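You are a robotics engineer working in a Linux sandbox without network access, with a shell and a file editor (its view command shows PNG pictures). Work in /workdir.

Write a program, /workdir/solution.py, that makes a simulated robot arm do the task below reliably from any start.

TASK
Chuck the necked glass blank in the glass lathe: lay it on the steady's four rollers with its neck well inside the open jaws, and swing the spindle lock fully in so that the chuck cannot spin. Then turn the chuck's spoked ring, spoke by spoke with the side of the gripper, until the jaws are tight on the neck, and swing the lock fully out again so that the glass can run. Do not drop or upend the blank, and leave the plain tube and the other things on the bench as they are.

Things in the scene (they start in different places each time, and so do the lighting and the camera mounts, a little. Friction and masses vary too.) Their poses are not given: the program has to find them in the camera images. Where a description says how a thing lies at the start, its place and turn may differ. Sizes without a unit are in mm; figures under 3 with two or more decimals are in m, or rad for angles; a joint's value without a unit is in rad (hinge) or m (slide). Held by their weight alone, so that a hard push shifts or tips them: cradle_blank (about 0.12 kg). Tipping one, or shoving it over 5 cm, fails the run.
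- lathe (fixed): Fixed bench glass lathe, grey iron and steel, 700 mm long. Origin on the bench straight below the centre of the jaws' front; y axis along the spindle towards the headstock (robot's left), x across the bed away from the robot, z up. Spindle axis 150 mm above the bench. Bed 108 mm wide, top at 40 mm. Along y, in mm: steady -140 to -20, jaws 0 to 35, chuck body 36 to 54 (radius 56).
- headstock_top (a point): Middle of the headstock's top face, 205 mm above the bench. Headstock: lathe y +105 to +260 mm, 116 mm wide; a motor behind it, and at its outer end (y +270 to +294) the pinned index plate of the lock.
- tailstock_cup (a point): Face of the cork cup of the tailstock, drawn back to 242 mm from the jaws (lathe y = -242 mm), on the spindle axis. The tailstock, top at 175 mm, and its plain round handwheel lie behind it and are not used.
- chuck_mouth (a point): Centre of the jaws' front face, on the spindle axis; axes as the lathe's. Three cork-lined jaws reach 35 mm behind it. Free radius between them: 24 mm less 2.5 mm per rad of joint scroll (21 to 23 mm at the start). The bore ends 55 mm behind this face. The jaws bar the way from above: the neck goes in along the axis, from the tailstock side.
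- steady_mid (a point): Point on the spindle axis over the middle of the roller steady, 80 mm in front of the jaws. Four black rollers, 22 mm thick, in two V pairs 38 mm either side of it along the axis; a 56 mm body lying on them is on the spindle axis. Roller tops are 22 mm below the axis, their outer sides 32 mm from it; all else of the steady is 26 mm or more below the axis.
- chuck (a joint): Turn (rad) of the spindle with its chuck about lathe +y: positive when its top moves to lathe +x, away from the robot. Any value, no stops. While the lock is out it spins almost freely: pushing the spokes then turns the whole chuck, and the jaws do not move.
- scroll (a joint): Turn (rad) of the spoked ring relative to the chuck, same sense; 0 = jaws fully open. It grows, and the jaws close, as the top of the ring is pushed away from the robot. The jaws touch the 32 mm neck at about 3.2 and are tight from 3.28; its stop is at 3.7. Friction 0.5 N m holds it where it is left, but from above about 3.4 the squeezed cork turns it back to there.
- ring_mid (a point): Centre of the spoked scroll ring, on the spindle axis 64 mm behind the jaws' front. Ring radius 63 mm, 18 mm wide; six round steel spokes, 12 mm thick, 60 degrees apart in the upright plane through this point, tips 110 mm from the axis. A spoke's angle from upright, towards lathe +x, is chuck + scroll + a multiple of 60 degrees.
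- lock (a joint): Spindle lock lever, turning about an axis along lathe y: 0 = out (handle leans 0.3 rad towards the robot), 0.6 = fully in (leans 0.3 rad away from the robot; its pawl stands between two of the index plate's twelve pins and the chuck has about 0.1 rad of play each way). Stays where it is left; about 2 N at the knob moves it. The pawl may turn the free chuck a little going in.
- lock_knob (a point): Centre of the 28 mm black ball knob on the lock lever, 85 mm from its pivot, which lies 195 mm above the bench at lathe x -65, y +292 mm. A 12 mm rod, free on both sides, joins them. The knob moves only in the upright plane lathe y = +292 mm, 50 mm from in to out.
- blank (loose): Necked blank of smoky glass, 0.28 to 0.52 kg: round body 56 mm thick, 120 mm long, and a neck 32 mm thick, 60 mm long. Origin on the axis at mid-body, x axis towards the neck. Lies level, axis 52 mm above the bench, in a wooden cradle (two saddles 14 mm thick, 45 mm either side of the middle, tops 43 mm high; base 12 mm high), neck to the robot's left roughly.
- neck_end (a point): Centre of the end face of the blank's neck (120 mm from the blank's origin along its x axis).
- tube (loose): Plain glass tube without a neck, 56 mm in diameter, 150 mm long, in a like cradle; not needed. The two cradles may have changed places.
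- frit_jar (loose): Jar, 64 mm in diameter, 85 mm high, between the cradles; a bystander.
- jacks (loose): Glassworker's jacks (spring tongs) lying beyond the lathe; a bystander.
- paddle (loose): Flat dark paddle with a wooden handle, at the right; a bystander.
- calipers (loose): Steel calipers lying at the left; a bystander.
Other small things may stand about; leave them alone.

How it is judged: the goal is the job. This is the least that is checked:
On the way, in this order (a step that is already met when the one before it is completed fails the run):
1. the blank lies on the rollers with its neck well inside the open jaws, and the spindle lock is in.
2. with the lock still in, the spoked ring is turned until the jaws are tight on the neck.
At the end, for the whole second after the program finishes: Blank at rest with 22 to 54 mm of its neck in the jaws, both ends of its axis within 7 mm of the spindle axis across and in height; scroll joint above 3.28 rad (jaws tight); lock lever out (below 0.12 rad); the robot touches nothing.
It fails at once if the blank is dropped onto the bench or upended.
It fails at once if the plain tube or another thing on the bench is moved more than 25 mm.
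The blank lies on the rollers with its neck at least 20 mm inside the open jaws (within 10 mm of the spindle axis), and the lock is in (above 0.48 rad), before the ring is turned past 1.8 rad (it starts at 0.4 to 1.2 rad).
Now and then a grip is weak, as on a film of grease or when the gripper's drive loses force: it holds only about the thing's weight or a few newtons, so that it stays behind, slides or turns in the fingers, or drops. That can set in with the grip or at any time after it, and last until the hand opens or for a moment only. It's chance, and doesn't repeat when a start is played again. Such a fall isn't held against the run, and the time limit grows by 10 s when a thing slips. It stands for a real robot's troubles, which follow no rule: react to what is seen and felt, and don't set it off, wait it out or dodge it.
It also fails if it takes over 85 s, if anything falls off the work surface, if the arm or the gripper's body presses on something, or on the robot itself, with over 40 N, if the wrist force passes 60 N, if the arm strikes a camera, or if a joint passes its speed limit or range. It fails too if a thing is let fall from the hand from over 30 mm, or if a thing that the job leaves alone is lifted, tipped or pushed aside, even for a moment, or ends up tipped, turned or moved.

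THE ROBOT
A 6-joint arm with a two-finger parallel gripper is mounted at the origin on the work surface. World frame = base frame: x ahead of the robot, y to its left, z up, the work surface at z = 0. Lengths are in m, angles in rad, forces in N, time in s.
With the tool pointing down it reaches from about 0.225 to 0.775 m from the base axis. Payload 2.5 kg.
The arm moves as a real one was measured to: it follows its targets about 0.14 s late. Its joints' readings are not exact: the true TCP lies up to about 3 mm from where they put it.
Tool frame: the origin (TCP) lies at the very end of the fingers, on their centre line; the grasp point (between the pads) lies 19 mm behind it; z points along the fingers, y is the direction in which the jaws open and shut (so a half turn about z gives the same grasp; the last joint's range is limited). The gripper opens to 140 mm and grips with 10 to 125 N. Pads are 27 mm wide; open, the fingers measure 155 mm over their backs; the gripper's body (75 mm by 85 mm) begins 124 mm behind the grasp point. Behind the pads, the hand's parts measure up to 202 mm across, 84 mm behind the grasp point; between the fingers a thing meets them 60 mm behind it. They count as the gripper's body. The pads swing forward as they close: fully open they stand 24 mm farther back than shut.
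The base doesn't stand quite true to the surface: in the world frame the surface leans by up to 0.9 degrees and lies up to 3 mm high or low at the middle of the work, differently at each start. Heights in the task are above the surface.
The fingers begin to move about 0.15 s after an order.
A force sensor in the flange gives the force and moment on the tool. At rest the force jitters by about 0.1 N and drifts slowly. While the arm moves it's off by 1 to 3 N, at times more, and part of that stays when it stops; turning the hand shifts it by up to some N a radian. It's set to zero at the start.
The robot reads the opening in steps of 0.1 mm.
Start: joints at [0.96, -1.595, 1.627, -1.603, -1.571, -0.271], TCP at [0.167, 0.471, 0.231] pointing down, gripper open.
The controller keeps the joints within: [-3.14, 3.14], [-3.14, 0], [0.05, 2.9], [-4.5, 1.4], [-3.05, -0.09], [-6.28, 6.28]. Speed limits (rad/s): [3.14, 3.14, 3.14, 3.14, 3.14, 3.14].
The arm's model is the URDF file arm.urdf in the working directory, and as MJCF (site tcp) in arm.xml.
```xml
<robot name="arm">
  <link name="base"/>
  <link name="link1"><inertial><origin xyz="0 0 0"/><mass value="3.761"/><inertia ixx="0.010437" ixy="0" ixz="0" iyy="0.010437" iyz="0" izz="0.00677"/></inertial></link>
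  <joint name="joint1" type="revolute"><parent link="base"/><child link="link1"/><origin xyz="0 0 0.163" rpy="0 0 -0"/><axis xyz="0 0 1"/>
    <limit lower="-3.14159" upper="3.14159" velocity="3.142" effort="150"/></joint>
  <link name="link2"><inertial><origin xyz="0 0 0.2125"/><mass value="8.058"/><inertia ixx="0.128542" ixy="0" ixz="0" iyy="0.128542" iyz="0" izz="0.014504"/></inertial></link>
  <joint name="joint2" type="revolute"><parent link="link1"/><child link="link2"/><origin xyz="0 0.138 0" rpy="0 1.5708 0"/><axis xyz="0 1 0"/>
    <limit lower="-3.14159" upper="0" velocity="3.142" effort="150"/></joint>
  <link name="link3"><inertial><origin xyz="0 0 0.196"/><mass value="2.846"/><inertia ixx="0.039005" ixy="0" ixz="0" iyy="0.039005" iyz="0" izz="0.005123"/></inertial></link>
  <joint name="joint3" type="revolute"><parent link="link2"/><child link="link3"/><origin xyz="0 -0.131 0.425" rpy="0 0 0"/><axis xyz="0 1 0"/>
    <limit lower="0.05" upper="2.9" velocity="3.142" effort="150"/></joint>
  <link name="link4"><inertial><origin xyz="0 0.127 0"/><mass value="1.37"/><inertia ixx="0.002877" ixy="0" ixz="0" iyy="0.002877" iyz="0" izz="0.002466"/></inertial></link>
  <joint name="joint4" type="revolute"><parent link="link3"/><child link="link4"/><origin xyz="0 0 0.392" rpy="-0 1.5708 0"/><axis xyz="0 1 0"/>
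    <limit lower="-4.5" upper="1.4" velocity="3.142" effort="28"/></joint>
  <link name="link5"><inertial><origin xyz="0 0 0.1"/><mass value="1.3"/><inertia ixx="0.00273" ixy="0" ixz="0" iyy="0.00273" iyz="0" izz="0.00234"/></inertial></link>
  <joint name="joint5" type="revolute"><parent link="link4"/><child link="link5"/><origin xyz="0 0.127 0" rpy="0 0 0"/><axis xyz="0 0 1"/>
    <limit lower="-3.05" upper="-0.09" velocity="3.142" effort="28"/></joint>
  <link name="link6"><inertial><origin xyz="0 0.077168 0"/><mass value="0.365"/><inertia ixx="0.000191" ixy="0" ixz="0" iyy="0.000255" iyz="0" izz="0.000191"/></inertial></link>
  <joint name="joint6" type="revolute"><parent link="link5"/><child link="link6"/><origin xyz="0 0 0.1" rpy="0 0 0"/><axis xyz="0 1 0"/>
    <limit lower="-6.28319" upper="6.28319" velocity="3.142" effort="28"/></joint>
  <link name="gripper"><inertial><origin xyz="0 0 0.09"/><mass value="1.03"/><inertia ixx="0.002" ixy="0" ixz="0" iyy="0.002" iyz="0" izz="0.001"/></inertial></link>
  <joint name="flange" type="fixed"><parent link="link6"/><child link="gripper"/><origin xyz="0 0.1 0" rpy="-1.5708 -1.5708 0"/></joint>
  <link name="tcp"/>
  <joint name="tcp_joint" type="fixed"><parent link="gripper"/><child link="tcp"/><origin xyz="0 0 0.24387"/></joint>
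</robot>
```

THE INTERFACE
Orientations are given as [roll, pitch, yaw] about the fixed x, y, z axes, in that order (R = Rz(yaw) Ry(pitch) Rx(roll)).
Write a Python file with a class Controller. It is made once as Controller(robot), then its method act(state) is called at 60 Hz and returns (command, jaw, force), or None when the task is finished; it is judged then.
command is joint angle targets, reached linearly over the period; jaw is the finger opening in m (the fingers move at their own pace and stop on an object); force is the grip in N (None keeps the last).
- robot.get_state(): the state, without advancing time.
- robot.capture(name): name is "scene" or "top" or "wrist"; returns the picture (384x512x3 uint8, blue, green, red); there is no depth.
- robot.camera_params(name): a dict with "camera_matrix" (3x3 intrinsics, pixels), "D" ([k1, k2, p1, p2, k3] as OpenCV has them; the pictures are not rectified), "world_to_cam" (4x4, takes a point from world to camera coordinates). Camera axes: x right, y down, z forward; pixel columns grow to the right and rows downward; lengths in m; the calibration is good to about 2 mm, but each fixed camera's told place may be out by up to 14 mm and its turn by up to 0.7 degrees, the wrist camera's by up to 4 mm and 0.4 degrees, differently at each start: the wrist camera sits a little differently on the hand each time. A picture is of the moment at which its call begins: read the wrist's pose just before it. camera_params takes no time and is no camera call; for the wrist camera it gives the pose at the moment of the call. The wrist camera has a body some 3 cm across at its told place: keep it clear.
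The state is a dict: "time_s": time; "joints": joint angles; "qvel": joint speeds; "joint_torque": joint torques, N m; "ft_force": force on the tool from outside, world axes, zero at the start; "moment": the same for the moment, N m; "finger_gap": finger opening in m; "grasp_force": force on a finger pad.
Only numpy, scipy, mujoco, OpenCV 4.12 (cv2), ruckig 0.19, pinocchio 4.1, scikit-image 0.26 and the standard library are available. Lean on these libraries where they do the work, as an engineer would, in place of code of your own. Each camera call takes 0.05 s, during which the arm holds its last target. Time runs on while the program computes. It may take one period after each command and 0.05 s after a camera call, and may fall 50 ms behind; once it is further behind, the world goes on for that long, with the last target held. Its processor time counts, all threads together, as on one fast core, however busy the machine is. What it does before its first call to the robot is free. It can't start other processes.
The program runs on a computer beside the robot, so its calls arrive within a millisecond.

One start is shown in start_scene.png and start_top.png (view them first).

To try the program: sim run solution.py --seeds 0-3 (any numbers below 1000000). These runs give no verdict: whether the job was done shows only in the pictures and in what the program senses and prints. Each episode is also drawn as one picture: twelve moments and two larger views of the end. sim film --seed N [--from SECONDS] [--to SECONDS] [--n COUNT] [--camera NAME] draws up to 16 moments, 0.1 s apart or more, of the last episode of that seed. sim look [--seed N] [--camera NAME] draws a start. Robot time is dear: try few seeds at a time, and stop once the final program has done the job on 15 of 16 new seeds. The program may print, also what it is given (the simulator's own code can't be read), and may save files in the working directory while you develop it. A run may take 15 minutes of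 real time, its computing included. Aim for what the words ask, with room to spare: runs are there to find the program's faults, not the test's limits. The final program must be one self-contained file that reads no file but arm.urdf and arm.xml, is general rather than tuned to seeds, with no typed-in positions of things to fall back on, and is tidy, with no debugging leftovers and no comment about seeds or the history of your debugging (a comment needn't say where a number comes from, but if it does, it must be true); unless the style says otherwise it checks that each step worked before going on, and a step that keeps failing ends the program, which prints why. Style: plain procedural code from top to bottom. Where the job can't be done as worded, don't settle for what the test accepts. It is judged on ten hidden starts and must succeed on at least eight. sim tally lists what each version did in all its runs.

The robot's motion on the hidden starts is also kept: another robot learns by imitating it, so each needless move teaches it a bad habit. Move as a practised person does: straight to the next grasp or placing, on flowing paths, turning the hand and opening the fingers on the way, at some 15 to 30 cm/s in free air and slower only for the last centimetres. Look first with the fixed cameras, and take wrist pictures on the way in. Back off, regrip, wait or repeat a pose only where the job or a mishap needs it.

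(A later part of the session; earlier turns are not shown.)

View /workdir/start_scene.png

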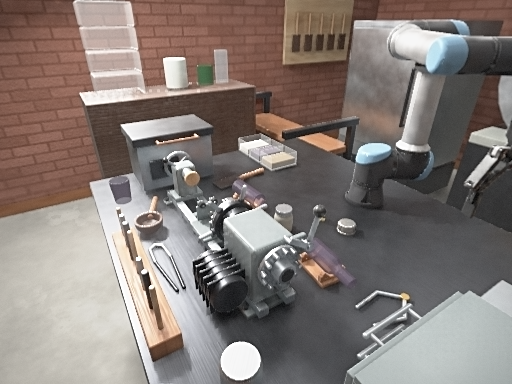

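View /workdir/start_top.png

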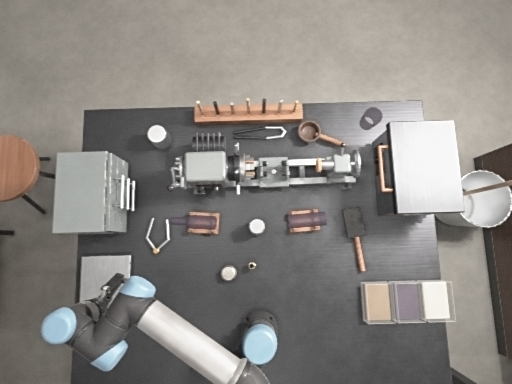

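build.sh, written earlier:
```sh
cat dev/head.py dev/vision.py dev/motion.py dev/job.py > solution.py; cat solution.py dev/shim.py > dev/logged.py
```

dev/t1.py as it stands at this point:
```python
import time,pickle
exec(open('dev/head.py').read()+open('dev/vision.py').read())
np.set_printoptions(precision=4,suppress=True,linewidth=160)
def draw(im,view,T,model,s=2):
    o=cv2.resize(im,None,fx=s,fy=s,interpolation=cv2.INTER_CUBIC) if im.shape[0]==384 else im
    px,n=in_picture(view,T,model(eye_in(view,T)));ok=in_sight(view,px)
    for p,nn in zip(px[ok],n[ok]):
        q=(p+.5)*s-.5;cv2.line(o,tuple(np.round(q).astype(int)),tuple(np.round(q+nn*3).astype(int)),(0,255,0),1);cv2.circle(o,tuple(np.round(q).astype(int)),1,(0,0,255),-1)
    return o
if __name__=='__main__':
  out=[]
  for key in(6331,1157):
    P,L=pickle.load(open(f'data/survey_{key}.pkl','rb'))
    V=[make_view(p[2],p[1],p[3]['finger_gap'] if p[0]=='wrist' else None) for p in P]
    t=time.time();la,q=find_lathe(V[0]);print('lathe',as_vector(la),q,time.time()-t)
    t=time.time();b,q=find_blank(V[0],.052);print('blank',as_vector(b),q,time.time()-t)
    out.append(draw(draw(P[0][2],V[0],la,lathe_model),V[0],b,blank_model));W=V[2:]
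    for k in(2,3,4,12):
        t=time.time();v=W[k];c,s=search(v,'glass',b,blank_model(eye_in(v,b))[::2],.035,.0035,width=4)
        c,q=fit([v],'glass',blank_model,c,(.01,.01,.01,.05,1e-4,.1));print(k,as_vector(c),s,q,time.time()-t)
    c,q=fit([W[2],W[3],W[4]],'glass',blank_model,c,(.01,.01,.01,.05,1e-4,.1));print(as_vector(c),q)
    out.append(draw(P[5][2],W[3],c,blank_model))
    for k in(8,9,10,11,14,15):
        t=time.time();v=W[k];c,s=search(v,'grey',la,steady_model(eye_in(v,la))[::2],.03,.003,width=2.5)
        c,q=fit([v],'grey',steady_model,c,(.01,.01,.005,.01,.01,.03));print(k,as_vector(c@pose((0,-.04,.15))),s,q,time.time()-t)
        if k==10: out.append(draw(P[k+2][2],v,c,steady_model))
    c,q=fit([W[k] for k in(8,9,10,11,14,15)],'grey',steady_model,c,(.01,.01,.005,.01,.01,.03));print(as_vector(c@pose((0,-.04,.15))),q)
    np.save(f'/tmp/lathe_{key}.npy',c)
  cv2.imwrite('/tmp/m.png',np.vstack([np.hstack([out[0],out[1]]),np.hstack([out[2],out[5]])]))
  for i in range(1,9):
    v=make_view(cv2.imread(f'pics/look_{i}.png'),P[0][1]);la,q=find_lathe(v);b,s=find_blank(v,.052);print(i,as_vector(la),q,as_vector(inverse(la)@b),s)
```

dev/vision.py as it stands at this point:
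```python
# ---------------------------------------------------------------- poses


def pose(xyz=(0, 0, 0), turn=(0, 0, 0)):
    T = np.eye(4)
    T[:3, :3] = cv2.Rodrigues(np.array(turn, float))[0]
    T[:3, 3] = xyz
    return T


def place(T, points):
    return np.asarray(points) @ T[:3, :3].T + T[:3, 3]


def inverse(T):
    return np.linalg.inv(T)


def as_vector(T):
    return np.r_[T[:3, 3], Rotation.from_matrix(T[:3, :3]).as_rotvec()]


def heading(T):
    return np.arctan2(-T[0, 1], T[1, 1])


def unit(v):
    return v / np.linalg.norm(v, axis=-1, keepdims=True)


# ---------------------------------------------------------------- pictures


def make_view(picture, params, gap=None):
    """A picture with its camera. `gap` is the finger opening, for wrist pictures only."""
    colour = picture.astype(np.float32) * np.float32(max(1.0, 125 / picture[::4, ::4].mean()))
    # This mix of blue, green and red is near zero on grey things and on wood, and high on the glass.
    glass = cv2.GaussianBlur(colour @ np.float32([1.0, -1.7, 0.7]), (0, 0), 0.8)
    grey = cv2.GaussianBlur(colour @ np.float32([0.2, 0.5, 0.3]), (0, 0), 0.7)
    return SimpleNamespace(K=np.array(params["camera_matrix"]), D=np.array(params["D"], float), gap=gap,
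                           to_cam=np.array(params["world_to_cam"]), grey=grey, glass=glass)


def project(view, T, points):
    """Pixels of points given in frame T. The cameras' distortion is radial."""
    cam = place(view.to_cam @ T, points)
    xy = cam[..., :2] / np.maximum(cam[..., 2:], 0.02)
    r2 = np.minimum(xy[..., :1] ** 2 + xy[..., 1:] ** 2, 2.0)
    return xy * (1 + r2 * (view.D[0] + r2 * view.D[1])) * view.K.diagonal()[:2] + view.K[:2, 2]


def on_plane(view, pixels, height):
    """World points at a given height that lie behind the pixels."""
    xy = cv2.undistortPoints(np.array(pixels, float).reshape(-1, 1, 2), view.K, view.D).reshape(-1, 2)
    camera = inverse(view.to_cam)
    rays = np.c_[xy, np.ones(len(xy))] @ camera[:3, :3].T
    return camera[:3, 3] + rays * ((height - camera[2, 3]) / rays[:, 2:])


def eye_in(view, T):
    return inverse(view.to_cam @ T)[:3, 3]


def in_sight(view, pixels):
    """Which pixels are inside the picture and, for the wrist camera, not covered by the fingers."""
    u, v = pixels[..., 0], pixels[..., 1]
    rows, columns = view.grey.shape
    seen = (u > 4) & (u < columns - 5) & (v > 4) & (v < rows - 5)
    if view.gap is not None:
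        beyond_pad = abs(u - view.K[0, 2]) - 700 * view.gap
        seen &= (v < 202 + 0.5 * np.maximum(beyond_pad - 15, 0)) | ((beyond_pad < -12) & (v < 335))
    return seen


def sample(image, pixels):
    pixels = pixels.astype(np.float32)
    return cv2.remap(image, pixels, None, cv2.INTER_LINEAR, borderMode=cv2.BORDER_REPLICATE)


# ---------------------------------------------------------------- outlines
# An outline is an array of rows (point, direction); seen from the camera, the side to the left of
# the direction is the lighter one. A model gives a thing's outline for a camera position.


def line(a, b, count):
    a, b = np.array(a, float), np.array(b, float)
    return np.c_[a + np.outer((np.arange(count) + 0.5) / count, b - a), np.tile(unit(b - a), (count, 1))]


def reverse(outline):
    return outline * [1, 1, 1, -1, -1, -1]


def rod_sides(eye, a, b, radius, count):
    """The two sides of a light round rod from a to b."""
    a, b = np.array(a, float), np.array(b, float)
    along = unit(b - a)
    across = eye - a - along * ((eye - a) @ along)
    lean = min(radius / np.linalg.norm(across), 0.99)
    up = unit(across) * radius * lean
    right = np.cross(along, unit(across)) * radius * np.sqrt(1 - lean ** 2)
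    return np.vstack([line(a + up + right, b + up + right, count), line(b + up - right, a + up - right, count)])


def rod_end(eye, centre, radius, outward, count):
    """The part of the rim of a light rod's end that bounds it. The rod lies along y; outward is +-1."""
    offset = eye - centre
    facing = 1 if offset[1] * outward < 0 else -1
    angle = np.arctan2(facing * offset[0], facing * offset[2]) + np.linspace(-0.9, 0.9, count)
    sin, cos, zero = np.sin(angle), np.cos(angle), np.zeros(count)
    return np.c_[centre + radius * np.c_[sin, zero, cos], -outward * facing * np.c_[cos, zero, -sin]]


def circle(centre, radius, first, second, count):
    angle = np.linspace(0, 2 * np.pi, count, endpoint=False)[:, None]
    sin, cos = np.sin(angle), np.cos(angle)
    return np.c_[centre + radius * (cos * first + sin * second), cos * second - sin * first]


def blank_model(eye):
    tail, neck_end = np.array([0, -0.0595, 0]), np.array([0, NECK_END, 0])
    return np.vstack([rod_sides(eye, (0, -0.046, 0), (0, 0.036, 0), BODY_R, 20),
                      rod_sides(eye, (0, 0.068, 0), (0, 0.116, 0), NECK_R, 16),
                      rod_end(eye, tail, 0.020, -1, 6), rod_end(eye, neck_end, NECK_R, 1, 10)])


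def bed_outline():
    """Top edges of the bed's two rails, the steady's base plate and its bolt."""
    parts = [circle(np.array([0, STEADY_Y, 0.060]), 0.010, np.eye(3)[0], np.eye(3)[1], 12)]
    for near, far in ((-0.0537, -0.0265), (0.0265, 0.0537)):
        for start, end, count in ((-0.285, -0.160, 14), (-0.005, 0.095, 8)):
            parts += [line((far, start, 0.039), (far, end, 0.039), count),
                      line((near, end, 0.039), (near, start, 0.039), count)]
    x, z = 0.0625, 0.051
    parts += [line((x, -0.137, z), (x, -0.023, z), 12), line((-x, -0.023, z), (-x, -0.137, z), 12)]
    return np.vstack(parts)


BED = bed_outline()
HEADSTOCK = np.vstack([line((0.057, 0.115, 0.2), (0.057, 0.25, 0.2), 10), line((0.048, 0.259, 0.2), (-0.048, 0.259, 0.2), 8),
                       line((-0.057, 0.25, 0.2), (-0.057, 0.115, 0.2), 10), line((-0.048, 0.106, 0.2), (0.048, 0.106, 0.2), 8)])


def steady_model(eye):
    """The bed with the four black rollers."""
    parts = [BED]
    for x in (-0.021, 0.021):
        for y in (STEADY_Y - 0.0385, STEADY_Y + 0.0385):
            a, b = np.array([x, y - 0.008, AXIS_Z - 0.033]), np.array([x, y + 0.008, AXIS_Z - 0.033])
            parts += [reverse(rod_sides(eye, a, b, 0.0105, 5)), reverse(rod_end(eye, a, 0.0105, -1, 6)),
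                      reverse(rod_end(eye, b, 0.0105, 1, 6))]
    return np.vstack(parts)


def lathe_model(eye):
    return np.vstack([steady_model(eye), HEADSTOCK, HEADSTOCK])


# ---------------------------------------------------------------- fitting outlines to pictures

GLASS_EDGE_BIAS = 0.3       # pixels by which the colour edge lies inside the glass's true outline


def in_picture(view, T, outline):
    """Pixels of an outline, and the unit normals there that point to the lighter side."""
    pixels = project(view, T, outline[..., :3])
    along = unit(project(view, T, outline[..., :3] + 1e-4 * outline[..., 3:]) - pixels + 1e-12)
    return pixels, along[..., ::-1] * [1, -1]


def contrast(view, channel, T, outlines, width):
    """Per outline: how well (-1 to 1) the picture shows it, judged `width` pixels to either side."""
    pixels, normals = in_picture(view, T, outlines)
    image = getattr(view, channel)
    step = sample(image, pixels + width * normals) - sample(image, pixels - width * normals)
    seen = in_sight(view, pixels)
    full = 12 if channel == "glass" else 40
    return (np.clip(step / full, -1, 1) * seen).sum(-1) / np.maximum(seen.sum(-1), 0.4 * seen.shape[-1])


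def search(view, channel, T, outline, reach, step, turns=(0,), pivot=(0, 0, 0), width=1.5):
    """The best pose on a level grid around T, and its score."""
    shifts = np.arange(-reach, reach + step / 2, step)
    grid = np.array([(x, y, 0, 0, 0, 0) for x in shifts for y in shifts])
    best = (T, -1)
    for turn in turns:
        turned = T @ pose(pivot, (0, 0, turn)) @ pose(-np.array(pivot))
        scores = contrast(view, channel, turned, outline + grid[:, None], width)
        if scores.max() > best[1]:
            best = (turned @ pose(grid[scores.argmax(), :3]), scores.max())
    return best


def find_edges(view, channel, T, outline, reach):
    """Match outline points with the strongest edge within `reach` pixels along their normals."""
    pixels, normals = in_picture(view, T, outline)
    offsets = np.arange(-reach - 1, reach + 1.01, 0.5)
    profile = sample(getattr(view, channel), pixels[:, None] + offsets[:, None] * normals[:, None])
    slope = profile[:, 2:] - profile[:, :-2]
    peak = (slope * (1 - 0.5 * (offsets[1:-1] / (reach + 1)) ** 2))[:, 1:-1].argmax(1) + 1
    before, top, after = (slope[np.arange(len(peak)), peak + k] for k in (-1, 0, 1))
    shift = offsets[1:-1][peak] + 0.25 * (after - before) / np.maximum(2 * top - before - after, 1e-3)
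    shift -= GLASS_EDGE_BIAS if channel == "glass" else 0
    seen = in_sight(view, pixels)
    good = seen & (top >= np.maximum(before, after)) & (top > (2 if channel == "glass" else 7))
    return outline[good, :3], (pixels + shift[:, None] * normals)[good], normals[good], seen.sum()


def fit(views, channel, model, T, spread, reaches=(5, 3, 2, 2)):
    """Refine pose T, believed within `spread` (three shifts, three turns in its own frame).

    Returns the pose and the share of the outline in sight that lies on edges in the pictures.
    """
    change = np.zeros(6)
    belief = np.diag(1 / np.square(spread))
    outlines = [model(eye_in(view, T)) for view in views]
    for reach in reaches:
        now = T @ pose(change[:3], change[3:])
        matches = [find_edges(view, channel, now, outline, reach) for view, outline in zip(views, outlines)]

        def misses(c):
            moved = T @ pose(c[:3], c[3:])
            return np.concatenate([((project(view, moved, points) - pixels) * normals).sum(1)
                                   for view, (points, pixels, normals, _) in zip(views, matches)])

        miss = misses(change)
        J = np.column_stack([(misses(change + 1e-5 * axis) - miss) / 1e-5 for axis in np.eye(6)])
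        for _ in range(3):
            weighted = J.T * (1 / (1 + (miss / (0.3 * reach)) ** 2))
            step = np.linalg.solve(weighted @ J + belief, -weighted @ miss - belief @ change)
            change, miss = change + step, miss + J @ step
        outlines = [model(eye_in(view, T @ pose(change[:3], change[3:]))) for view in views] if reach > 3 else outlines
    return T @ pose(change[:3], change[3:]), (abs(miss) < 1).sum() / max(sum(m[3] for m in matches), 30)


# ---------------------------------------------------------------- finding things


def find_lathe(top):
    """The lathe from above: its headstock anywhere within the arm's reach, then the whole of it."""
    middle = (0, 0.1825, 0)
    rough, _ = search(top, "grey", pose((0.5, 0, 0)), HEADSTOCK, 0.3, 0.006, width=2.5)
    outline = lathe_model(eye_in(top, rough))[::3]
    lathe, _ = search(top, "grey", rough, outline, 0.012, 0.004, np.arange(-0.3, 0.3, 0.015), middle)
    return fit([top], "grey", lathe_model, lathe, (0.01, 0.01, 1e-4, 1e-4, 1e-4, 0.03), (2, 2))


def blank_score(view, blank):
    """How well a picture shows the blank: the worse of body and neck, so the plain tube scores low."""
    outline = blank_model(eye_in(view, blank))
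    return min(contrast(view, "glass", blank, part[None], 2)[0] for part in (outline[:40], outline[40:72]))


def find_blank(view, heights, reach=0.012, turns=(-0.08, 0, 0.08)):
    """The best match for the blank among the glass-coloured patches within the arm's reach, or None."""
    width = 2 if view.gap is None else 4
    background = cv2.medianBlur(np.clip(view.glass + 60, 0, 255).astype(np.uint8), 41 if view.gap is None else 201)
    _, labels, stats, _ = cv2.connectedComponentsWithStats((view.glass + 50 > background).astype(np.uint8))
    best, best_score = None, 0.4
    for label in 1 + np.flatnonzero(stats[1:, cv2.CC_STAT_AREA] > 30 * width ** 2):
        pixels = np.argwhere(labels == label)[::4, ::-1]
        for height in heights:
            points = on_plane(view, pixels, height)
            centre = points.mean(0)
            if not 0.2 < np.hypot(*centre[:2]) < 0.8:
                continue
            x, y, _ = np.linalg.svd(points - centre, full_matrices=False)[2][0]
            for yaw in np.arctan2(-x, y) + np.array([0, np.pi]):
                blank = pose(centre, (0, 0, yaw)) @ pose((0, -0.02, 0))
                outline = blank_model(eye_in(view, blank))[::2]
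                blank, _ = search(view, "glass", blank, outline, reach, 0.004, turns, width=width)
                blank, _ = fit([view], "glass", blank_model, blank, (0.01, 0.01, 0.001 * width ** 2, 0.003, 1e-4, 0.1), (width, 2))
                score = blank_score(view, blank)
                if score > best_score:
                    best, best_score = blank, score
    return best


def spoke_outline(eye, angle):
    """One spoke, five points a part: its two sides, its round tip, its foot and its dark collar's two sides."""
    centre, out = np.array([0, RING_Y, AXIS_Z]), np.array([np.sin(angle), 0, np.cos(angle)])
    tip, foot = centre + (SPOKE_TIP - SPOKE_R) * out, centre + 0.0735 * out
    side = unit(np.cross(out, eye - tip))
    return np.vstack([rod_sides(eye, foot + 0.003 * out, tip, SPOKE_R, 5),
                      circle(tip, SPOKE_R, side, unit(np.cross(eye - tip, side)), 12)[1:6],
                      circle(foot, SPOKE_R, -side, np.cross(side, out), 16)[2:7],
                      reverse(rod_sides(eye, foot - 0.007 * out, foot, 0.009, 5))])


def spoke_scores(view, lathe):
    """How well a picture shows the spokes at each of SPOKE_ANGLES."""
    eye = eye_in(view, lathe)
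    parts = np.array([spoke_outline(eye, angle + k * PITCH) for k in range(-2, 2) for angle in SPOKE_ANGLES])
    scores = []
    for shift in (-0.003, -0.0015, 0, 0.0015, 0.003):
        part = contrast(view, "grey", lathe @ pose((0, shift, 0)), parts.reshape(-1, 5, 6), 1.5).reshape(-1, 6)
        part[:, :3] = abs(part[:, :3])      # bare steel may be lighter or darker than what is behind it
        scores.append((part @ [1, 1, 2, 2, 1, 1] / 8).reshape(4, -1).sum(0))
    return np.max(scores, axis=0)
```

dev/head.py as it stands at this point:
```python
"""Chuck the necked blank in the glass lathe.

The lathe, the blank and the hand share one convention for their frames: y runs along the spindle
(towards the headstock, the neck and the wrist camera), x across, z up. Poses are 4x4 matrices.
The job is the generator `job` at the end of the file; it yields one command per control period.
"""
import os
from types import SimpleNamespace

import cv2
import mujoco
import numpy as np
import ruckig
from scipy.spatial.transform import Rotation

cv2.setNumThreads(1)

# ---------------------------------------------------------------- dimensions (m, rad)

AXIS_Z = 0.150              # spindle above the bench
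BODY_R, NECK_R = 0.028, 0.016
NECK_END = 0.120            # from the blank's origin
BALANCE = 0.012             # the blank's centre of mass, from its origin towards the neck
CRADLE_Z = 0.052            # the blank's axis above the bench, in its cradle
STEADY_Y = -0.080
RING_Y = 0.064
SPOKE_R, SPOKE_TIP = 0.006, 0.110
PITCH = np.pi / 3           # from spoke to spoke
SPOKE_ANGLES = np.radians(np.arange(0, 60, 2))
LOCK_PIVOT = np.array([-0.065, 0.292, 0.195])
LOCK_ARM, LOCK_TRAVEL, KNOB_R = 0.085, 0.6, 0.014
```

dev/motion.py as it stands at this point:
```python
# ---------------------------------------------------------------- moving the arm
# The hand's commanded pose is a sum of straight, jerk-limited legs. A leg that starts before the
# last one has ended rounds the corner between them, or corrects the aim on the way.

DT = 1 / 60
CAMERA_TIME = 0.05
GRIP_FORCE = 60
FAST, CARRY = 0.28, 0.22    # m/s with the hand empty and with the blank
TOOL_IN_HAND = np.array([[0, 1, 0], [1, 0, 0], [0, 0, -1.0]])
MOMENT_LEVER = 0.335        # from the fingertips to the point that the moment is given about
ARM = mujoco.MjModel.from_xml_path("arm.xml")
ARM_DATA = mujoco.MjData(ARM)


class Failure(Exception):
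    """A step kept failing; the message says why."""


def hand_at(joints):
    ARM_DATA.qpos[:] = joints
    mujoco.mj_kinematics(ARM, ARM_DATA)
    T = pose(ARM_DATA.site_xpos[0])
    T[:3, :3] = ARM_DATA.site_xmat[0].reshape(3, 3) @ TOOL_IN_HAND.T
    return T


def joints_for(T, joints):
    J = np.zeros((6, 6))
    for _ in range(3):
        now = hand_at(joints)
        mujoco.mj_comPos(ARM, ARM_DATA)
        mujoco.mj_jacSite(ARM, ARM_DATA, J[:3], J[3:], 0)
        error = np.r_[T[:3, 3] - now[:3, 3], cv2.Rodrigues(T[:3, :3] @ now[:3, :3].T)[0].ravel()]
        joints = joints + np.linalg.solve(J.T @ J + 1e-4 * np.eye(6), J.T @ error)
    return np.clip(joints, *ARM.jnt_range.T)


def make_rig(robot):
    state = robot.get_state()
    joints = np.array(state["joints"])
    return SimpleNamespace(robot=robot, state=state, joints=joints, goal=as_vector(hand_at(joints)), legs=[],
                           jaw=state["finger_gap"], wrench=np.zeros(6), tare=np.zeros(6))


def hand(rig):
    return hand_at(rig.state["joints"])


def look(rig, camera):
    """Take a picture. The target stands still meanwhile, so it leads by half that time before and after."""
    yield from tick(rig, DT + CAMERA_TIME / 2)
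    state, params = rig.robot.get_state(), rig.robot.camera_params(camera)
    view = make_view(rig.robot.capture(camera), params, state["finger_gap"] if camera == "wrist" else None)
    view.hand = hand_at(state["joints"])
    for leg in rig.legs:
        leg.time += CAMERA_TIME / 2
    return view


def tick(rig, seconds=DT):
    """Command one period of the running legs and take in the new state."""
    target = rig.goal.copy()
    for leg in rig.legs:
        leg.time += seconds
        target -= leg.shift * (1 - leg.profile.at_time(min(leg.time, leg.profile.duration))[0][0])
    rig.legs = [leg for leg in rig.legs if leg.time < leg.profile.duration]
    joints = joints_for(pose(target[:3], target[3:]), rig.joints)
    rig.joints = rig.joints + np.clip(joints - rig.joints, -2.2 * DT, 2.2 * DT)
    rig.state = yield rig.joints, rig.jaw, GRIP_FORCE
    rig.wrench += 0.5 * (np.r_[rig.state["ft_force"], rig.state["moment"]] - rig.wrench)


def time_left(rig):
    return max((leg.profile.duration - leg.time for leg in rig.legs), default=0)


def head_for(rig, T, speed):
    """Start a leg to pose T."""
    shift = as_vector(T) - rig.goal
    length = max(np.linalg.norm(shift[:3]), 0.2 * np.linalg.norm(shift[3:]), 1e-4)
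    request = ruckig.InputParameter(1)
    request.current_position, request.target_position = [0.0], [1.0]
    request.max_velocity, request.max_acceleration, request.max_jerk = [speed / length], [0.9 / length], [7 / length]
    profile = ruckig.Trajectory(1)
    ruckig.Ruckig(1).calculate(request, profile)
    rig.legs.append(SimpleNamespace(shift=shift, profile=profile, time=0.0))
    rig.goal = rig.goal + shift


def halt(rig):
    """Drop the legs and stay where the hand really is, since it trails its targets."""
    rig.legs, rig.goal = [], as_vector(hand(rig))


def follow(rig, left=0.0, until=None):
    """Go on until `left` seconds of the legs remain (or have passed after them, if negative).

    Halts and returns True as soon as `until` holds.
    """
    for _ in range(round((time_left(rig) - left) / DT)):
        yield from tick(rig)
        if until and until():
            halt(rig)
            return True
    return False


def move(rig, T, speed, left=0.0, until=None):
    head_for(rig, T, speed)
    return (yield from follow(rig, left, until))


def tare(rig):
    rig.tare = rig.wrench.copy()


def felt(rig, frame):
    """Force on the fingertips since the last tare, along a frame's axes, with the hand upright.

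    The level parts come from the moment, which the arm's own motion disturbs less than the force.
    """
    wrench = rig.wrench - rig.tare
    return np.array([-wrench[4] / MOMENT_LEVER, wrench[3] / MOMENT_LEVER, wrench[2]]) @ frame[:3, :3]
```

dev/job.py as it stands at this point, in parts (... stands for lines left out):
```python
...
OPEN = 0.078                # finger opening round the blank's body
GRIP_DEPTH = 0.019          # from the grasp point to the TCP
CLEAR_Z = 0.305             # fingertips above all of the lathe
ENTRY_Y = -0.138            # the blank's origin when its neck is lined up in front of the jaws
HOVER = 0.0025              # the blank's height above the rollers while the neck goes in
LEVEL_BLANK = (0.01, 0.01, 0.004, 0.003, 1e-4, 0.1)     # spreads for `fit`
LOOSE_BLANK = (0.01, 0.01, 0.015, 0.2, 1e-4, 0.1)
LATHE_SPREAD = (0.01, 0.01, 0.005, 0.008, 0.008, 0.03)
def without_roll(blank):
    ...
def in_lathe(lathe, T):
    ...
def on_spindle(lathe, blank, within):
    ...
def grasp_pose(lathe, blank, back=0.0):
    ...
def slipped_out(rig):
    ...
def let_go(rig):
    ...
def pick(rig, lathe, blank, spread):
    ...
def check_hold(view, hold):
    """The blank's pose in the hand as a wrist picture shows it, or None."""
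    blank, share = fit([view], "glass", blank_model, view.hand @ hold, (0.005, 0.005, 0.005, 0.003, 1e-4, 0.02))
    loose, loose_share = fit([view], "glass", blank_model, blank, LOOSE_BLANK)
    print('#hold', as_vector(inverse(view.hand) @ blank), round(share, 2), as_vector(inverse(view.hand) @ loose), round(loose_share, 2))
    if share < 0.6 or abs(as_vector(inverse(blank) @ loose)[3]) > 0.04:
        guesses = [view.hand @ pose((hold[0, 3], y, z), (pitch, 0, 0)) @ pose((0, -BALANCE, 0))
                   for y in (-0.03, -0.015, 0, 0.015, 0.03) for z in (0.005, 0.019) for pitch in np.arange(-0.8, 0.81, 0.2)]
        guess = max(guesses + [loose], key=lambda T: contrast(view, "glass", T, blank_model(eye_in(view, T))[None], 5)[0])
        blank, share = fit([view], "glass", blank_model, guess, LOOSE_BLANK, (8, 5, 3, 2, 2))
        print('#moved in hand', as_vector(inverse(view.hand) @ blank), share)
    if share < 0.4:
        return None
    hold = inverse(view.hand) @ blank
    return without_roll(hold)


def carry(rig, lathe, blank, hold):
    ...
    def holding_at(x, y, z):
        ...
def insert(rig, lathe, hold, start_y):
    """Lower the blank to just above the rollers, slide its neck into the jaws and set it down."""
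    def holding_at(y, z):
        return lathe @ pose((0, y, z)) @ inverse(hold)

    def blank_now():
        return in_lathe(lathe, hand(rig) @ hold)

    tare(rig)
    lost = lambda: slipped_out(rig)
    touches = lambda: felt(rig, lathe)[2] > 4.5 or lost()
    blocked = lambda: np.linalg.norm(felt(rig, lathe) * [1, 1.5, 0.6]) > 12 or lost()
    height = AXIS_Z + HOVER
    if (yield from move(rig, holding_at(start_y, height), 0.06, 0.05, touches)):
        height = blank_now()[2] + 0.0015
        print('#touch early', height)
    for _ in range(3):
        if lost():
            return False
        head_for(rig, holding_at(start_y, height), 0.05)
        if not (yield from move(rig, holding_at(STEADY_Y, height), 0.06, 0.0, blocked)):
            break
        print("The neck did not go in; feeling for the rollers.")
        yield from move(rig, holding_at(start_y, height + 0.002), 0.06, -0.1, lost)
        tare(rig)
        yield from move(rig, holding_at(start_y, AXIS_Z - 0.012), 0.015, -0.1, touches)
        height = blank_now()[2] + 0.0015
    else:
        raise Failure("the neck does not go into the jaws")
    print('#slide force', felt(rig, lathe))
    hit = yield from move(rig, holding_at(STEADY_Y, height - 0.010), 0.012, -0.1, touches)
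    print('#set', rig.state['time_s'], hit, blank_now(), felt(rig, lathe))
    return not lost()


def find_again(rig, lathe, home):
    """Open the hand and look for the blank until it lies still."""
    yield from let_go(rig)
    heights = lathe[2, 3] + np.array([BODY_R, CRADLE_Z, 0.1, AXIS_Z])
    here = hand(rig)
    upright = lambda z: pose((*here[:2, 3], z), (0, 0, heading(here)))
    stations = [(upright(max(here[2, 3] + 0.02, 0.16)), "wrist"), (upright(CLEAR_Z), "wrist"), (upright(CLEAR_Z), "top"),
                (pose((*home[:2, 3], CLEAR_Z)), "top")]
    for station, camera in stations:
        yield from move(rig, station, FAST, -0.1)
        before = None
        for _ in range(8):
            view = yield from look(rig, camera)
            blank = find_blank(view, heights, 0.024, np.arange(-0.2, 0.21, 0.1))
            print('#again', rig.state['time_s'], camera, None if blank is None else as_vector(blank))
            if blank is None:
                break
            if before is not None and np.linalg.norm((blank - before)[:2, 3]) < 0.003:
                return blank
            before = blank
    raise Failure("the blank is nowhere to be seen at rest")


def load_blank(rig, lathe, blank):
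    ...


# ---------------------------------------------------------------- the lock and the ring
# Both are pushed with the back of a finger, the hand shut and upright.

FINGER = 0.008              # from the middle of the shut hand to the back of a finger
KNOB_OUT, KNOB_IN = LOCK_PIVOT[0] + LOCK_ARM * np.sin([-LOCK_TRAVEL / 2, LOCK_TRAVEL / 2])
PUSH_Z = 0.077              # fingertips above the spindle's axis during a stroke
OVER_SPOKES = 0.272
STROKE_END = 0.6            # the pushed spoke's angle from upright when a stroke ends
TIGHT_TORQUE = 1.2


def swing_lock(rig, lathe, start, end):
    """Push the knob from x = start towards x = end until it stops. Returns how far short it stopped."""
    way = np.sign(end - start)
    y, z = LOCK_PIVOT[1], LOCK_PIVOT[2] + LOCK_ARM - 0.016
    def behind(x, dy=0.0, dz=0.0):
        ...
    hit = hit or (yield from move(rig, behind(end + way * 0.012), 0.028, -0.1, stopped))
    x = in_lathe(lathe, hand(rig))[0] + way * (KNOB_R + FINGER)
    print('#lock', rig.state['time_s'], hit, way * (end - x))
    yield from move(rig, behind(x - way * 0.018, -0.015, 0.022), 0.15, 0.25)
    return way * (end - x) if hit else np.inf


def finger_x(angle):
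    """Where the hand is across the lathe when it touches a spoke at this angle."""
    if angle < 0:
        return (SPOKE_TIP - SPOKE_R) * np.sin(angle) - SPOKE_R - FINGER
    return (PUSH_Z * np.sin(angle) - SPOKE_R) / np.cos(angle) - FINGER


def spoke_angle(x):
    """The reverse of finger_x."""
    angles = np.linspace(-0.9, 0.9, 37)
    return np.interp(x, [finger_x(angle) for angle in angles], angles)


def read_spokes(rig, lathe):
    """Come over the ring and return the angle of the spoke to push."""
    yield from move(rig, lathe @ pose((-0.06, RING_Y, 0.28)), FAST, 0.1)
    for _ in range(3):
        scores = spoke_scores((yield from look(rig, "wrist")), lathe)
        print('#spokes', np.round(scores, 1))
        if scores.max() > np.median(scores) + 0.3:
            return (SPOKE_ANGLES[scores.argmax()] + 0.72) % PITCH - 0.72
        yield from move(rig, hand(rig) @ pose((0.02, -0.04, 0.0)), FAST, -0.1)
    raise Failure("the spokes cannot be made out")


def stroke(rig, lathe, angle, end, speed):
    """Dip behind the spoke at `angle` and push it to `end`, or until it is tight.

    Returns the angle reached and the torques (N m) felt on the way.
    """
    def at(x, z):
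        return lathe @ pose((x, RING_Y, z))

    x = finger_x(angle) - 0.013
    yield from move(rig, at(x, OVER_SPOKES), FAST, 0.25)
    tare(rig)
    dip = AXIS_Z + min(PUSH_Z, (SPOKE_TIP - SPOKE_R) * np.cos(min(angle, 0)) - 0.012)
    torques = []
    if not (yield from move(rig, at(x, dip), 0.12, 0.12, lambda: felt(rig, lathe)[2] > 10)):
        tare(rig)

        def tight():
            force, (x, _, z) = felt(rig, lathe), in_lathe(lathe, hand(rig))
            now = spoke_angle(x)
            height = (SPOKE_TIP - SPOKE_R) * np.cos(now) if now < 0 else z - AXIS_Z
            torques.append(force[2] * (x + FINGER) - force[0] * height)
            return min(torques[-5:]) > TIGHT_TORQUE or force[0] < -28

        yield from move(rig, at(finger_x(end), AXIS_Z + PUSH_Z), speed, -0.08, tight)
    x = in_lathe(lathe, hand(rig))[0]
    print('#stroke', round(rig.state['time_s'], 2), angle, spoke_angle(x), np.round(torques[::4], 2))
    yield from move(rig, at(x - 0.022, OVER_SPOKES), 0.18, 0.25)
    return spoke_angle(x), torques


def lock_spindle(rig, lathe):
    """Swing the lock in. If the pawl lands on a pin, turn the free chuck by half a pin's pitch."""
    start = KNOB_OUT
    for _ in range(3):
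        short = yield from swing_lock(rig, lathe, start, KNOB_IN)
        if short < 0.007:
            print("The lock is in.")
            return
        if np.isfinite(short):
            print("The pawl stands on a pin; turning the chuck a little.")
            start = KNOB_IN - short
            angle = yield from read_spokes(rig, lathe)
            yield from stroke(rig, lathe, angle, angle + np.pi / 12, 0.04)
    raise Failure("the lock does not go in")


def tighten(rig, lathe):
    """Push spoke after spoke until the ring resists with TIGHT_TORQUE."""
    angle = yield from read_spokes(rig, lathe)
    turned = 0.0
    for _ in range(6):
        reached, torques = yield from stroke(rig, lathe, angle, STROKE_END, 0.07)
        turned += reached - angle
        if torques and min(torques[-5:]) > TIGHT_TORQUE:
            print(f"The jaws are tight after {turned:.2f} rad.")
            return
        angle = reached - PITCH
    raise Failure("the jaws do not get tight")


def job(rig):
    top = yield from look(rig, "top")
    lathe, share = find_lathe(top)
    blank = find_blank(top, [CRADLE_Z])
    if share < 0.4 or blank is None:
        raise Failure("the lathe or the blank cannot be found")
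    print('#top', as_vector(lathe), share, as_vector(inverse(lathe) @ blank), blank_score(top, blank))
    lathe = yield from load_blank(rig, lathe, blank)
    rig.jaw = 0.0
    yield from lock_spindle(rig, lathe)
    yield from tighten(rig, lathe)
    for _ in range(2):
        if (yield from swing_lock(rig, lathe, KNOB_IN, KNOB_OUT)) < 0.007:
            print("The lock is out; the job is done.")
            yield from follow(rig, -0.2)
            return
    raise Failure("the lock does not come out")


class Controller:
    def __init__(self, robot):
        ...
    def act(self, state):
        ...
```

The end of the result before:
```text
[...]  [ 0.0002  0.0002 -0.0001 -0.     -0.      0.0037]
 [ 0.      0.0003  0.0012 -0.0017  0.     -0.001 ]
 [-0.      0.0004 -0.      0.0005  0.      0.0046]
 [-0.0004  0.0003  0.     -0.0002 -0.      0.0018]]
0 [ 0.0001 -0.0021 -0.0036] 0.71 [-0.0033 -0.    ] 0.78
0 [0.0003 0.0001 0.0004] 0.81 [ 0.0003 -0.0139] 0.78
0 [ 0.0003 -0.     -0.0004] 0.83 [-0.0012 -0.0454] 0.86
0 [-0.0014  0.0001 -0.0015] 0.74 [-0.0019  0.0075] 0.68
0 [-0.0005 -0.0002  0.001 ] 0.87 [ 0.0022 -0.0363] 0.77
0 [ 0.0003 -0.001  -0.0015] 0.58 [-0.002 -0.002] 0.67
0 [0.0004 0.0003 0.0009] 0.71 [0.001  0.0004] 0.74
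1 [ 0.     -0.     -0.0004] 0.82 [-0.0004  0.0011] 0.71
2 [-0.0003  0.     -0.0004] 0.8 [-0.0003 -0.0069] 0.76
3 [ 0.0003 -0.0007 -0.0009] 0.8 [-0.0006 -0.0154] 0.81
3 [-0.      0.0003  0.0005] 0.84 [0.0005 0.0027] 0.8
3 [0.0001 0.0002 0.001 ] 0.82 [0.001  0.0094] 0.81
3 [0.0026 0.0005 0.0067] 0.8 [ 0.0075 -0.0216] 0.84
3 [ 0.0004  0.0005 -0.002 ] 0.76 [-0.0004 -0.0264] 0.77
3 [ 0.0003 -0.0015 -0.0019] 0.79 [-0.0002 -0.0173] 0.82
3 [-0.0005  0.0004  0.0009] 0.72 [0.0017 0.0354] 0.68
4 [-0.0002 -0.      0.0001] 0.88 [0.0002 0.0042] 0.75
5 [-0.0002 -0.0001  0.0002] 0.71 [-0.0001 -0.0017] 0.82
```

```bash
cd /workdir; python3 - <<'E'
s=open('dev/vision.py').read()
a=s.index("def blank_model");b=s.index("def bed_outline")
s=s[:a]+'''def blank_model(eye):
    """The body's sides (40 rows), the neck's sides (32 rows), the rounded tail and the neck's end."""
    body, neck, rounding = 0.0276, 0.0157, 0.0113      # radii as they show in the pictures
    tail = rod_end(eye, np.array([0, -0.061 + rounding, 0]), body - rounding, -1, 8)
    tail[:, :3] += rounding * unit(np.cross(tail[:, 3:], eye - tail[:, :3]))
    return np.vstack([rod_sides(eye, (0, -0.046, 0), (0, 0.036, 0), body, 20),
                      rod_sides(eye, (0, 0.068, 0), (0, 0.116, 0), neck, 16),
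                      tail, rod_end(eye, np.array([0, NECK_END, 0]), neck, 1, 10)])


'''+s[b:]
s=s.replace("GLASS_EDGE_BIAS = 0.3 ","GLASS_EDGE_BIAS = 0.2 ")
s=s.replace("def find_blank(view, heights, reach","def find_blank(view, heights, least_score, reach").replace("best, best_score = None, 0.4","best, best_score = None, least_score")
open('dev/vision.py','w').write(s)
s=open('dev/head.py').read().replace("BODY_R, NECK_R = 0.028, 0.016","BODY_R = 0.028");open('dev/head.py','w').write(s)

s=open('dev/motion.py').read()
s=s.replace('''        leg.time += seconds
        target -= leg.shift * (1 - leg.profile.at_time(min(leg.time, leg.profile.duration))[0][0])
''','''        leg.time += seconds * rig.pace
        done = leg.profile.at_time(min(leg.time, leg.profile.duration))[0][0]
        target -= leg.shift * (1 - done)
        target[2] += 4 * leg.arch * done * (1 - done)
''')
s=s.replace('''def head_for(rig, T, speed):
    """Start a leg to pose T."""''','''def head_for(rig, T, speed, arch=0.0):
    """Start a leg to pose T that passes `arch` above the straight line at its middle."""''').replace("profile=profile,","arch=arch, profile=profile,")
s=s.replace("legs=[],\n                           jaw","legs=[],\n                           pace=1.0, jaw")
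s=s.replace('''    for _ in range(round((time_left(rig) - left) / DT)):
        yield from tick(rig)
''','''    waited = 0.0
    while time_left(rig) - waited > left:
        waited += 0 if rig.legs else DT
        yield from tick(rig)
''')
s=s.replace("sum of straight, jerk-limited","sum of jerk-limited")
open('dev/motion.py','w').write(s)

s=open('dev/job.py').read()
s=s.replace("find_blank(view, heights, 0.024","find_blank(view, heights, 0.6, 0.024").replace("[CRADLE_Z])","[CRADLE_Z], 0.45)").replace("[3]) > 0.04:","[3]) > 0.05:").replace("if share < 0.6 or abs","if share < 0.5 or abs")
s=s.replace('''    blocked = lambda: np.linalg.norm(felt(rig, lathe) * [1, 1.5, 0.6]) > 12 or lost()
''','''
    def blocked():
        """Give way to what the rollers and jaws push sideways or up, and tell if that is not enough."""
        force = felt(rig, lathe)
        excess = force - np.clip(force, -2.5, 2.5)
        rig.goal[:3] += lathe[:3, :3] @ (excess * [1, 0, 1]) * 3e-4 * DT
        return np.linalg.norm(force * [1, 2, 0.8]) > 16 or lost()

''')
s=s.replace('''    hit = yield from move(rig, holding_at(STEADY_Y, height - 0.010), 0.012, -0.1, touches)''','''    hit = yield from move(rig, pose(rig.goal[:3] - [0, 0, 0.010], rig.goal[3:]), 0.012, -0.1, touches)''')
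a=s.index("def finger_x");b=s.index("def read_spokes")
s=s[:a]+'''def push_arc():
    """Spoke angles, with the TCP's x and z in the lathe's frame as the finger pushes near the spoke's tip.

    A spoke leaning towards the finger meets its back with the tip; one leaning away meets its end.
    """
    angle = np.linspace(-1.0, 0.9, 39)
    sin, cos, tip = np.sin(angle), np.cos(angle), SPOKE_TIP - SPOKE_R
    x = np.where(angle < 0, tip * sin - SPOKE_R, (tip - OVERLAP) * sin - SPOKE_R * cos) - FINGER
    z = np.where(angle < 0, tip * cos - OVERLAP, (tip - OVERLAP) * cos + SPOKE_R * sin) + AXIS_Z
    return angle, x, z


ARC_ANGLE, ARC_X, ARC_Z = push_arc()


'''+s[b:]
s=s.replace("PUSH_Z = 0.077              # fingertips above the spindle's axis during a stroke","OVERLAP = 0.013             # how far the finger reaches down past the middle of a spoke's round tip").replace("TIGHT_TORQUE = 1.2","TIGHT_TORQUE = 0.95")
a=s.index("def stroke");b=s.index("def lock_spindle")
s=s[:a]+'''def stroke(rig, lathe, angle, end, speed):
    """Dip behind the spoke at `angle` and push it along its arc to `end`, or until the jaws are tight.

    Returns the angle reached and the greatest torque (N m) that lasted.
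    """
    def height(x):
        return np.interp(x, ARC_X, ARC_Z)

    def at(x, z=None):
        return lathe @ pose((x, RING_Y, z or height(x)))

    torques, lasting = [0.0], [0.0]

    def tight():
        force, (x, _, z) = felt(rig, lathe), in_lathe(lathe, hand(rig))
        lever = z - AXIS_Z + (OVERLAP if x < -FINGER - SPOKE_R else 0)
        torques.append(force[2] * (x + FINGER) - force[0] * lever)
        lasting.append(min(torques[-5:]))
        rig.pace = np.interp(lasting[-1], (0.6, 0.8), (1, 0.4))
        return lasting[-1] > TIGHT_TORQUE or force[0] < -25

    first, last = np.interp([angle, end], ARC_ANGLE, ARC_X) - [0.012, 0]
    yield from move(rig, at(first, OVER_SPOKES), FAST, 0.25)
    tare(rig)
    if not (yield from move(rig, at(first), 0.12, 0.14, lambda: felt(rig, lathe)[2] > 10)):
        tare(rig)
        head_for(rig, at(last), speed, height((first + last) / 2) - (height(first) + height(last)) / 2)
        if not (yield from follow(rig, 0.15, tight)):
            if lasting[-1] > 0.62:      # the jaws have met the neck, so this spoke may finish the job
                head_for(rig, at(ARC_X[-1]), speed)
            yield from follow(rig, -0.05, tight)
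        rig.pace = 1.0
    x = in_lathe(lathe, hand(rig))[0]
    print('#stroke', round(rig.state['time_s'], 2), round(angle, 2), round(np.interp(x, ARC_X, ARC_ANGLE), 2), np.round(torques[::4], 2))
    yield from move(rig, at(x - 0.022, OVER_SPOKES), 0.18, 0.25)
    return np.interp(x, ARC_X, ARC_ANGLE), max(lasting)


'''+s[b:]
a=s.index("    for _ in range(6):\n        reached");b=s.index("def job")
s=s[:a]+'''    for _ in range(7):
        reached, torque = yield from stroke(rig, lathe, angle, STROKE_END, 0.075)
        if torque < 0.25:
            print("The ring did not resist; trying the lock and looking at the spokes again.")
            yield from lock_spindle(rig, lathe)
            angle = yield from read_spokes(rig, lathe)
            continue
        turned += reached - angle
        if torque > TIGHT_TORQUE and turned > LEAST_TURN:
            print(f"The jaws are tight after {turned:.2f} rad, at {torque:.2f} N m.")
            return
        angle = next_spoke(reached)
    raise Failure("the jaws do not get tight")


'''+s[b:]
s=s.replace("return (SPOKE_ANGLES[scores.argmax()] + 0.72) % PITCH - 0.72","return next_spoke(SPOKE_ANGLES[scores.argmax()])")
s=s.replace("def read_spokes",'''def next_spoke(angle):
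    """The angle of the spoke to push, given any spoke's."""
    return (angle + 0.72) % PITCH - 0.72


def read_spokes''').replace("TIGHT_TORQUE = 0.95","TIGHT_TORQUE = 0.95\nLEAST_TURN = 1.8")
open('dev/job.py','w').write(s)
E
sh dev/build.sh; sed -i 's/^    I=I\[:16\]/    I=I or [P[0][2]]\n    I=I[:16]/' dev/plot.py; sim run dev/logged.py --seeds 2,3,7,8 || sim run dev/logged.py --seeds 2-3
```

```text
seed 2: stopped at 3.81 s: the force at the wrist passed 60 N (3.81 s, 0.16 s of it while the program computed)
  peaks (forces smoothed over 0.04 s; joint_speed as a share of its limit): {'wrist_N': 70.06, 'joint_speed': 0.23}
  printed:
    #top [ 0.5956  0.0282 -0.      0.     -0.     -0.0705] 0.8697183098591549 [-0.195   0.1417  0.0518 -0.      0.     -0.1688] 0.7845466136932373
    #b1 [ 0.4047  0.1735  0.05    0.0001 -0.     -0.2466] 0.828125 1.0
    #b2 [ 0.4039  0.1758  0.0515  0.     -0.     -0.2465] 0.5666666666666667
    #grip 3.2083 0.05346000000000001 59.696245193481445
    The blank slipped.
seed 3: ran (29.97 s, 0.21 s of it while the program computed)
  peaks (forces smoothed over 0.04 s; joint_speed as a share of its limit): {'wrist_N': 17.73, 'joint_speed': 0.24}
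  printed:
    #top [ 0.6178 -0.0145 -0.      0.     -0.      0.0199] 0.8204225352112676 [-0.1662  0.1825  0.0522  0.      0.     -0.1685] 0.9538076519966125
    #b1 [ 0.4501  0.1776  0.05    0.0001 -0.     -0.1608] 0.6865671641791045 1.0
    #b2 [ 0.45    0.1776  0.0507 -0.      0.     -0.1587] 0.7666666666666667
    #grip 3.4083 0.05319600000000001 60.01720726490021
    #lathe [ 0.6195 -0.0828  0.1496 -0.0049 -0.0101  0.0059] 0.6742424242424242
    #hold [ 0.0006 -0.0117  0.0181  0.0003 -0.     -0.0005] 0.77 [ 0.0005 -0.0118  0.0182  0.0105 -0.     -0.0013] 0.74
    #lathe [ 0.6201 -0.083   0.1476 -0.006  -0.0164  0.0111] 0.6470588235294118
    #hold [ 0.0006 -0.0118  0.018   0.0002 -0.     -0.0007] 0.87 [ 0.0003 -0.0118  0.0182 -0.0093  0.     -0.0038] 0.74
    #slide force [-3.1604 -1.0899  5.3651]
    #set 8.3417 True [-0.0003 -0.0825  0.1529] [-3.0623 -1.0288  5.1961]
    #seated [-0.0008 -0.0823  0.1522 -0.0012 -0.      0.0004] 0.6777777777777778
    The blank lies on the rollers, its neck 38 mm in the jaws.
    #lock 12.7083 True -0.0003396192336818579
    The lock is in.
    #spokes [1.2 1.1 0.9 0.8 0.7 0.7 0.6 0.4 0.5 0.4 0.5 0.5 0.4 0.4 0.4 0.4 0.6 0.7 0.6 0.7 0.7 0.9 1.  1.1 1.7 1.6 1.5 1.6 1.4 1.3]
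    #stroke 16.19 -0.21 0.57 [ 0.    0.02  0.06  0.07  0.07  0.03 -0.    0.02  0.02  0.13  0.36  0.51  0.54  0.54  0.53  0.52  0.51  0.51  0.52  0.5   0.44  0.46]
    #stroke 19.38 -0.47 0.57 [ 0.   -0.02  0.02  0.07  0.06  0.04  0.02  0.48  0.51  0.5   0.5   0.49  0.51  0.5   0.5   0.51  0.5   0.53  0.53  0.53  0.54  0.53  0.52  0.53  0.54  0.52  0.5 ]
    #stroke 22.57 -0.48 0.57 [ 0.   -0.04 -0.03  0.04  0.03  0.    0.    0.45  0.54  0.47  0.47  0.48  0.49  0.48  0.49  0.5   0.49  0.53  0.53  0.53  0.53  0.54  0.55  0.6   0.63  0.7   0.74]
    #stroke 24.73 -0.47 -0.26 [0.   0.07 0.07 0.07 0.05 0.08 0.04 0.72 0.84 0.9  0.97]
    The jaws are tight after 3.09 rad, at 0.95 N m.
    #lock 27.925 True -0.0027218105664739006
    The lock is out; the job is done.
    key 11123
seed 7: ran (30.12 s, 0.23 s of it while the program computed)
  peaks (forces smoothed over 0.04 s; joint_speed as a share of its limit): {'wrist_N': 17.24, 'joint_speed': 0.3}
  printed:
    #top [ 0.6211  0.0194 -0.      0.     -0.     -0.0361] 0.8169014084507042 [-0.1488  0.1504  0.0523  0.      0.      0.2228] 0.8537969589233398
    #b1 [ 0.4789  0.1753  0.0527 -0.     -0.      0.1814] 0.7538461538461538 1.0
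    #b2 [ 0.4779  0.177   0.0551 -0.0002 -0.      0.1888] 0.7222222222222222
    #grip 3.4 0.05332800000000001 60.375357270240784
    #lathe [ 0.6171 -0.0581  0.1509 -0.0025 -0.01   -0.0517] 0.7481481481481481
    #hold [-0.0002 -0.0113  0.019  -0.0001  0.      0.0002] 0.78 [-0.0002 -0.0113  0.0192 -0.0016 -0.      0.0005] 0.67
    #lathe [ 0.6166 -0.058   0.151  -0.0028 -0.015  -0.0476] 0.6459854014598541
    #hold [-0.     -0.0113  0.0191 -0.0001  0.      0.0009] 0.7 [-0.0004 -0.0112  0.0191 -0.0013 -0.     -0.0029] 0.63
    #slide force [-0.1496  0.2389 -1.3856]
    #set 8.4167 True [-0.0002 -0.0801  0.1513] [-2.0967 -0.2751  6.0741]
    #seated [-0.0001 -0.0816  0.1502  0.0021 -0.      0.0055] 0.5666666666666667
    The blank lies on the rollers, its neck 38 mm in the jaws.
    #lock 12.8167 True -0.0012941558419942087
    The lock is in.
    #spokes [0.9 0.8 0.7 0.6 0.6 0.5 0.4 0.3 0.3 0.3 0.4 0.4 0.5 0.6 0.5 0.5 0.7 0.8 1.  0.9 1.4 1.9 2.1 1.7 1.5 1.3 1.3 1.4 1.3 1.1]
    #stroke 16.35 -0.28 0.57 [ 0.   -0.04  0.03  0.06  0.04  0.06  0.05  0.08  0.01  0.42  0.52  0.53  0.48  0.53  0.54  0.54  0.53  0.54  0.55  0.56  0.54  0.47  0.46]
    #stroke 19.55 -0.48 0.57 [ 0.    0.09  0.04  0.   -0.03  0.03  0.02  0.43  0.5   0.5   0.48  0.47  0.49  0.51  0.5   0.51  0.48  0.53  0.54  0.53  0.53  0.52  0.55  0.55  0.53  0.51  0.48]
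    #stroke 22.73 -0.47 0.57 [0.   0.08 0.1  0.09 0.08 0.1  0.06 0.5  0.53 0.57 0.56 0.52 0.54 0.51 0.52 0.52 0.49 0.53 0.53 0.53 0.53 0.53 0.52 0.56 0.59 0.62 0.63]
    #stroke 24.9 -0.48 -0.27 [0.   0.04 0.03 0.11 0.11 0.09 0.09 0.74 0.87 0.92 0.98]
    The jaws are tight after 3.15 rad, at 0.97 N m.
    #lock 28.0667 True -0.0017022943852213895
    The lock is out; the job is done.
    key 10393
seed 8: ran (30.99 s, 0.17 s of it while the program computed)
  peaks (forces smoothed over 0.04 s; joint_speed as a share of its limit): {'wrist_N': 16.71, 'joint_speed': 0.33}
  printed:
    #top [ 0.5672  0.0219 -0.      0.      0.      0.0383] 0.7288732394366197 [-0.1622 -0.327   0.0526 -0.     -0.     -0.1575] 0.8912532806396485
    #b1 [ 0.4195 -0.3053  0.0522  0.     -0.     -0.131 ] 0.5652173913043478 1.0
    #b2 [ 0.4195 -0.3025  0.0533 -0.0001  0.     -0.1302] 0.5888888888888889
    #grip 4.7417 0.05332800000000001 60.1752895116806
    #lathe [ 0.5727 -0.0482  0.1491 -0.0035 -0.0011  0.0406] 0.6380368098159509
    #hold [-0.0004 -0.0115  0.0186 -0.0001  0.     -0.0028] 0.72 [-0.0009 -0.0114  0.0189 -0.0098  0.     -0.009 ] 0.61
    #lathe [ 0.5718 -0.0482  0.151  -0.0064 -0.002   0.04  ] 0.6537313432835821
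    #hold [-0.0005 -0.0114  0.0189 -0.0004  0.     -0.0023] 0.57 [-0.0004 -0.0112  0.0184 -0.0271  0.     -0.0033] 0.85
    #slide force [-0.1026  0.3056 -0.5273]
    #set 9.175 True [-0.0002 -0.08    0.1502] [-2.6369 -0.1735  6.0411]
    #seated [-0.0006 -0.0822  0.1485  0.0004  0.     -0.0001] 0.6444444444444445
    The blank lies on the rollers, its neck 38 mm in the jaws.
    #lock 13.5083 True 0.0006209980366797055
    The lock is in.
    #spokes [1.3 1.2 1.1 1.1 1.  1.1 1.2 1.3 1.5 2.  1.9 1.4 1.2 1.4 1.2 1.1 1.  0.9 1.  1.  0.9 0.8 0.6 0.5 0.5 0.6 0.6 0.5 0.8 1. ]
    #stroke 16.57 0.31 0.57 [ 0.    0.01  0.01  0.01  0.02  0.01 -0.    0.27  0.02  0.4   0.52  0.48]
    #stroke 19.77 -0.47 0.57 [0.   0.03 0.05 0.06 0.06 0.04 0.01 0.52 0.5  0.5  0.53 0.52 0.5  0.51 0.52 0.51 0.49 0.52 0.52 0.52 0.52 0.55 0.54 0.54 0.51 0.54 0.5 ]
    #stroke 22.96 -0.47 0.57 [0.   0.03 0.05 0.08 0.07 0.05 0.07 0.53 0.53 0.53 0.51 0.5  0.52 0.53 0.52 0.52 0.5  0.51 0.52 0.51 0.5  0.52 0.52 0.54 0.52 0.47 0.48]
    #stroke 25.77 -0.48 0.25 [0.   0.04 0.04 0.08 0.07 0.08 0.05 0.49 0.5  0.5  0.51 0.53 0.51 0.51 0.54 0.6  0.62 0.73 0.82 0.9  0.97]
    The jaws are tight after 3.07 rad, at 0.95 N m.
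    #lock 28.9417 True -0.0036687444968769717
    The lock is out; the job is done.
    key 5592
seed 2 drawn, picture: /workdir/pics/film_12_2.png
seed 3 drawn, picture: /workdir/pics/film_12_3.png
seed 7 drawn, picture: /workdir/pics/film_12_7.png
seed 8 drawn, picture: /workdir/pics/film_12_8.png
4 run
```

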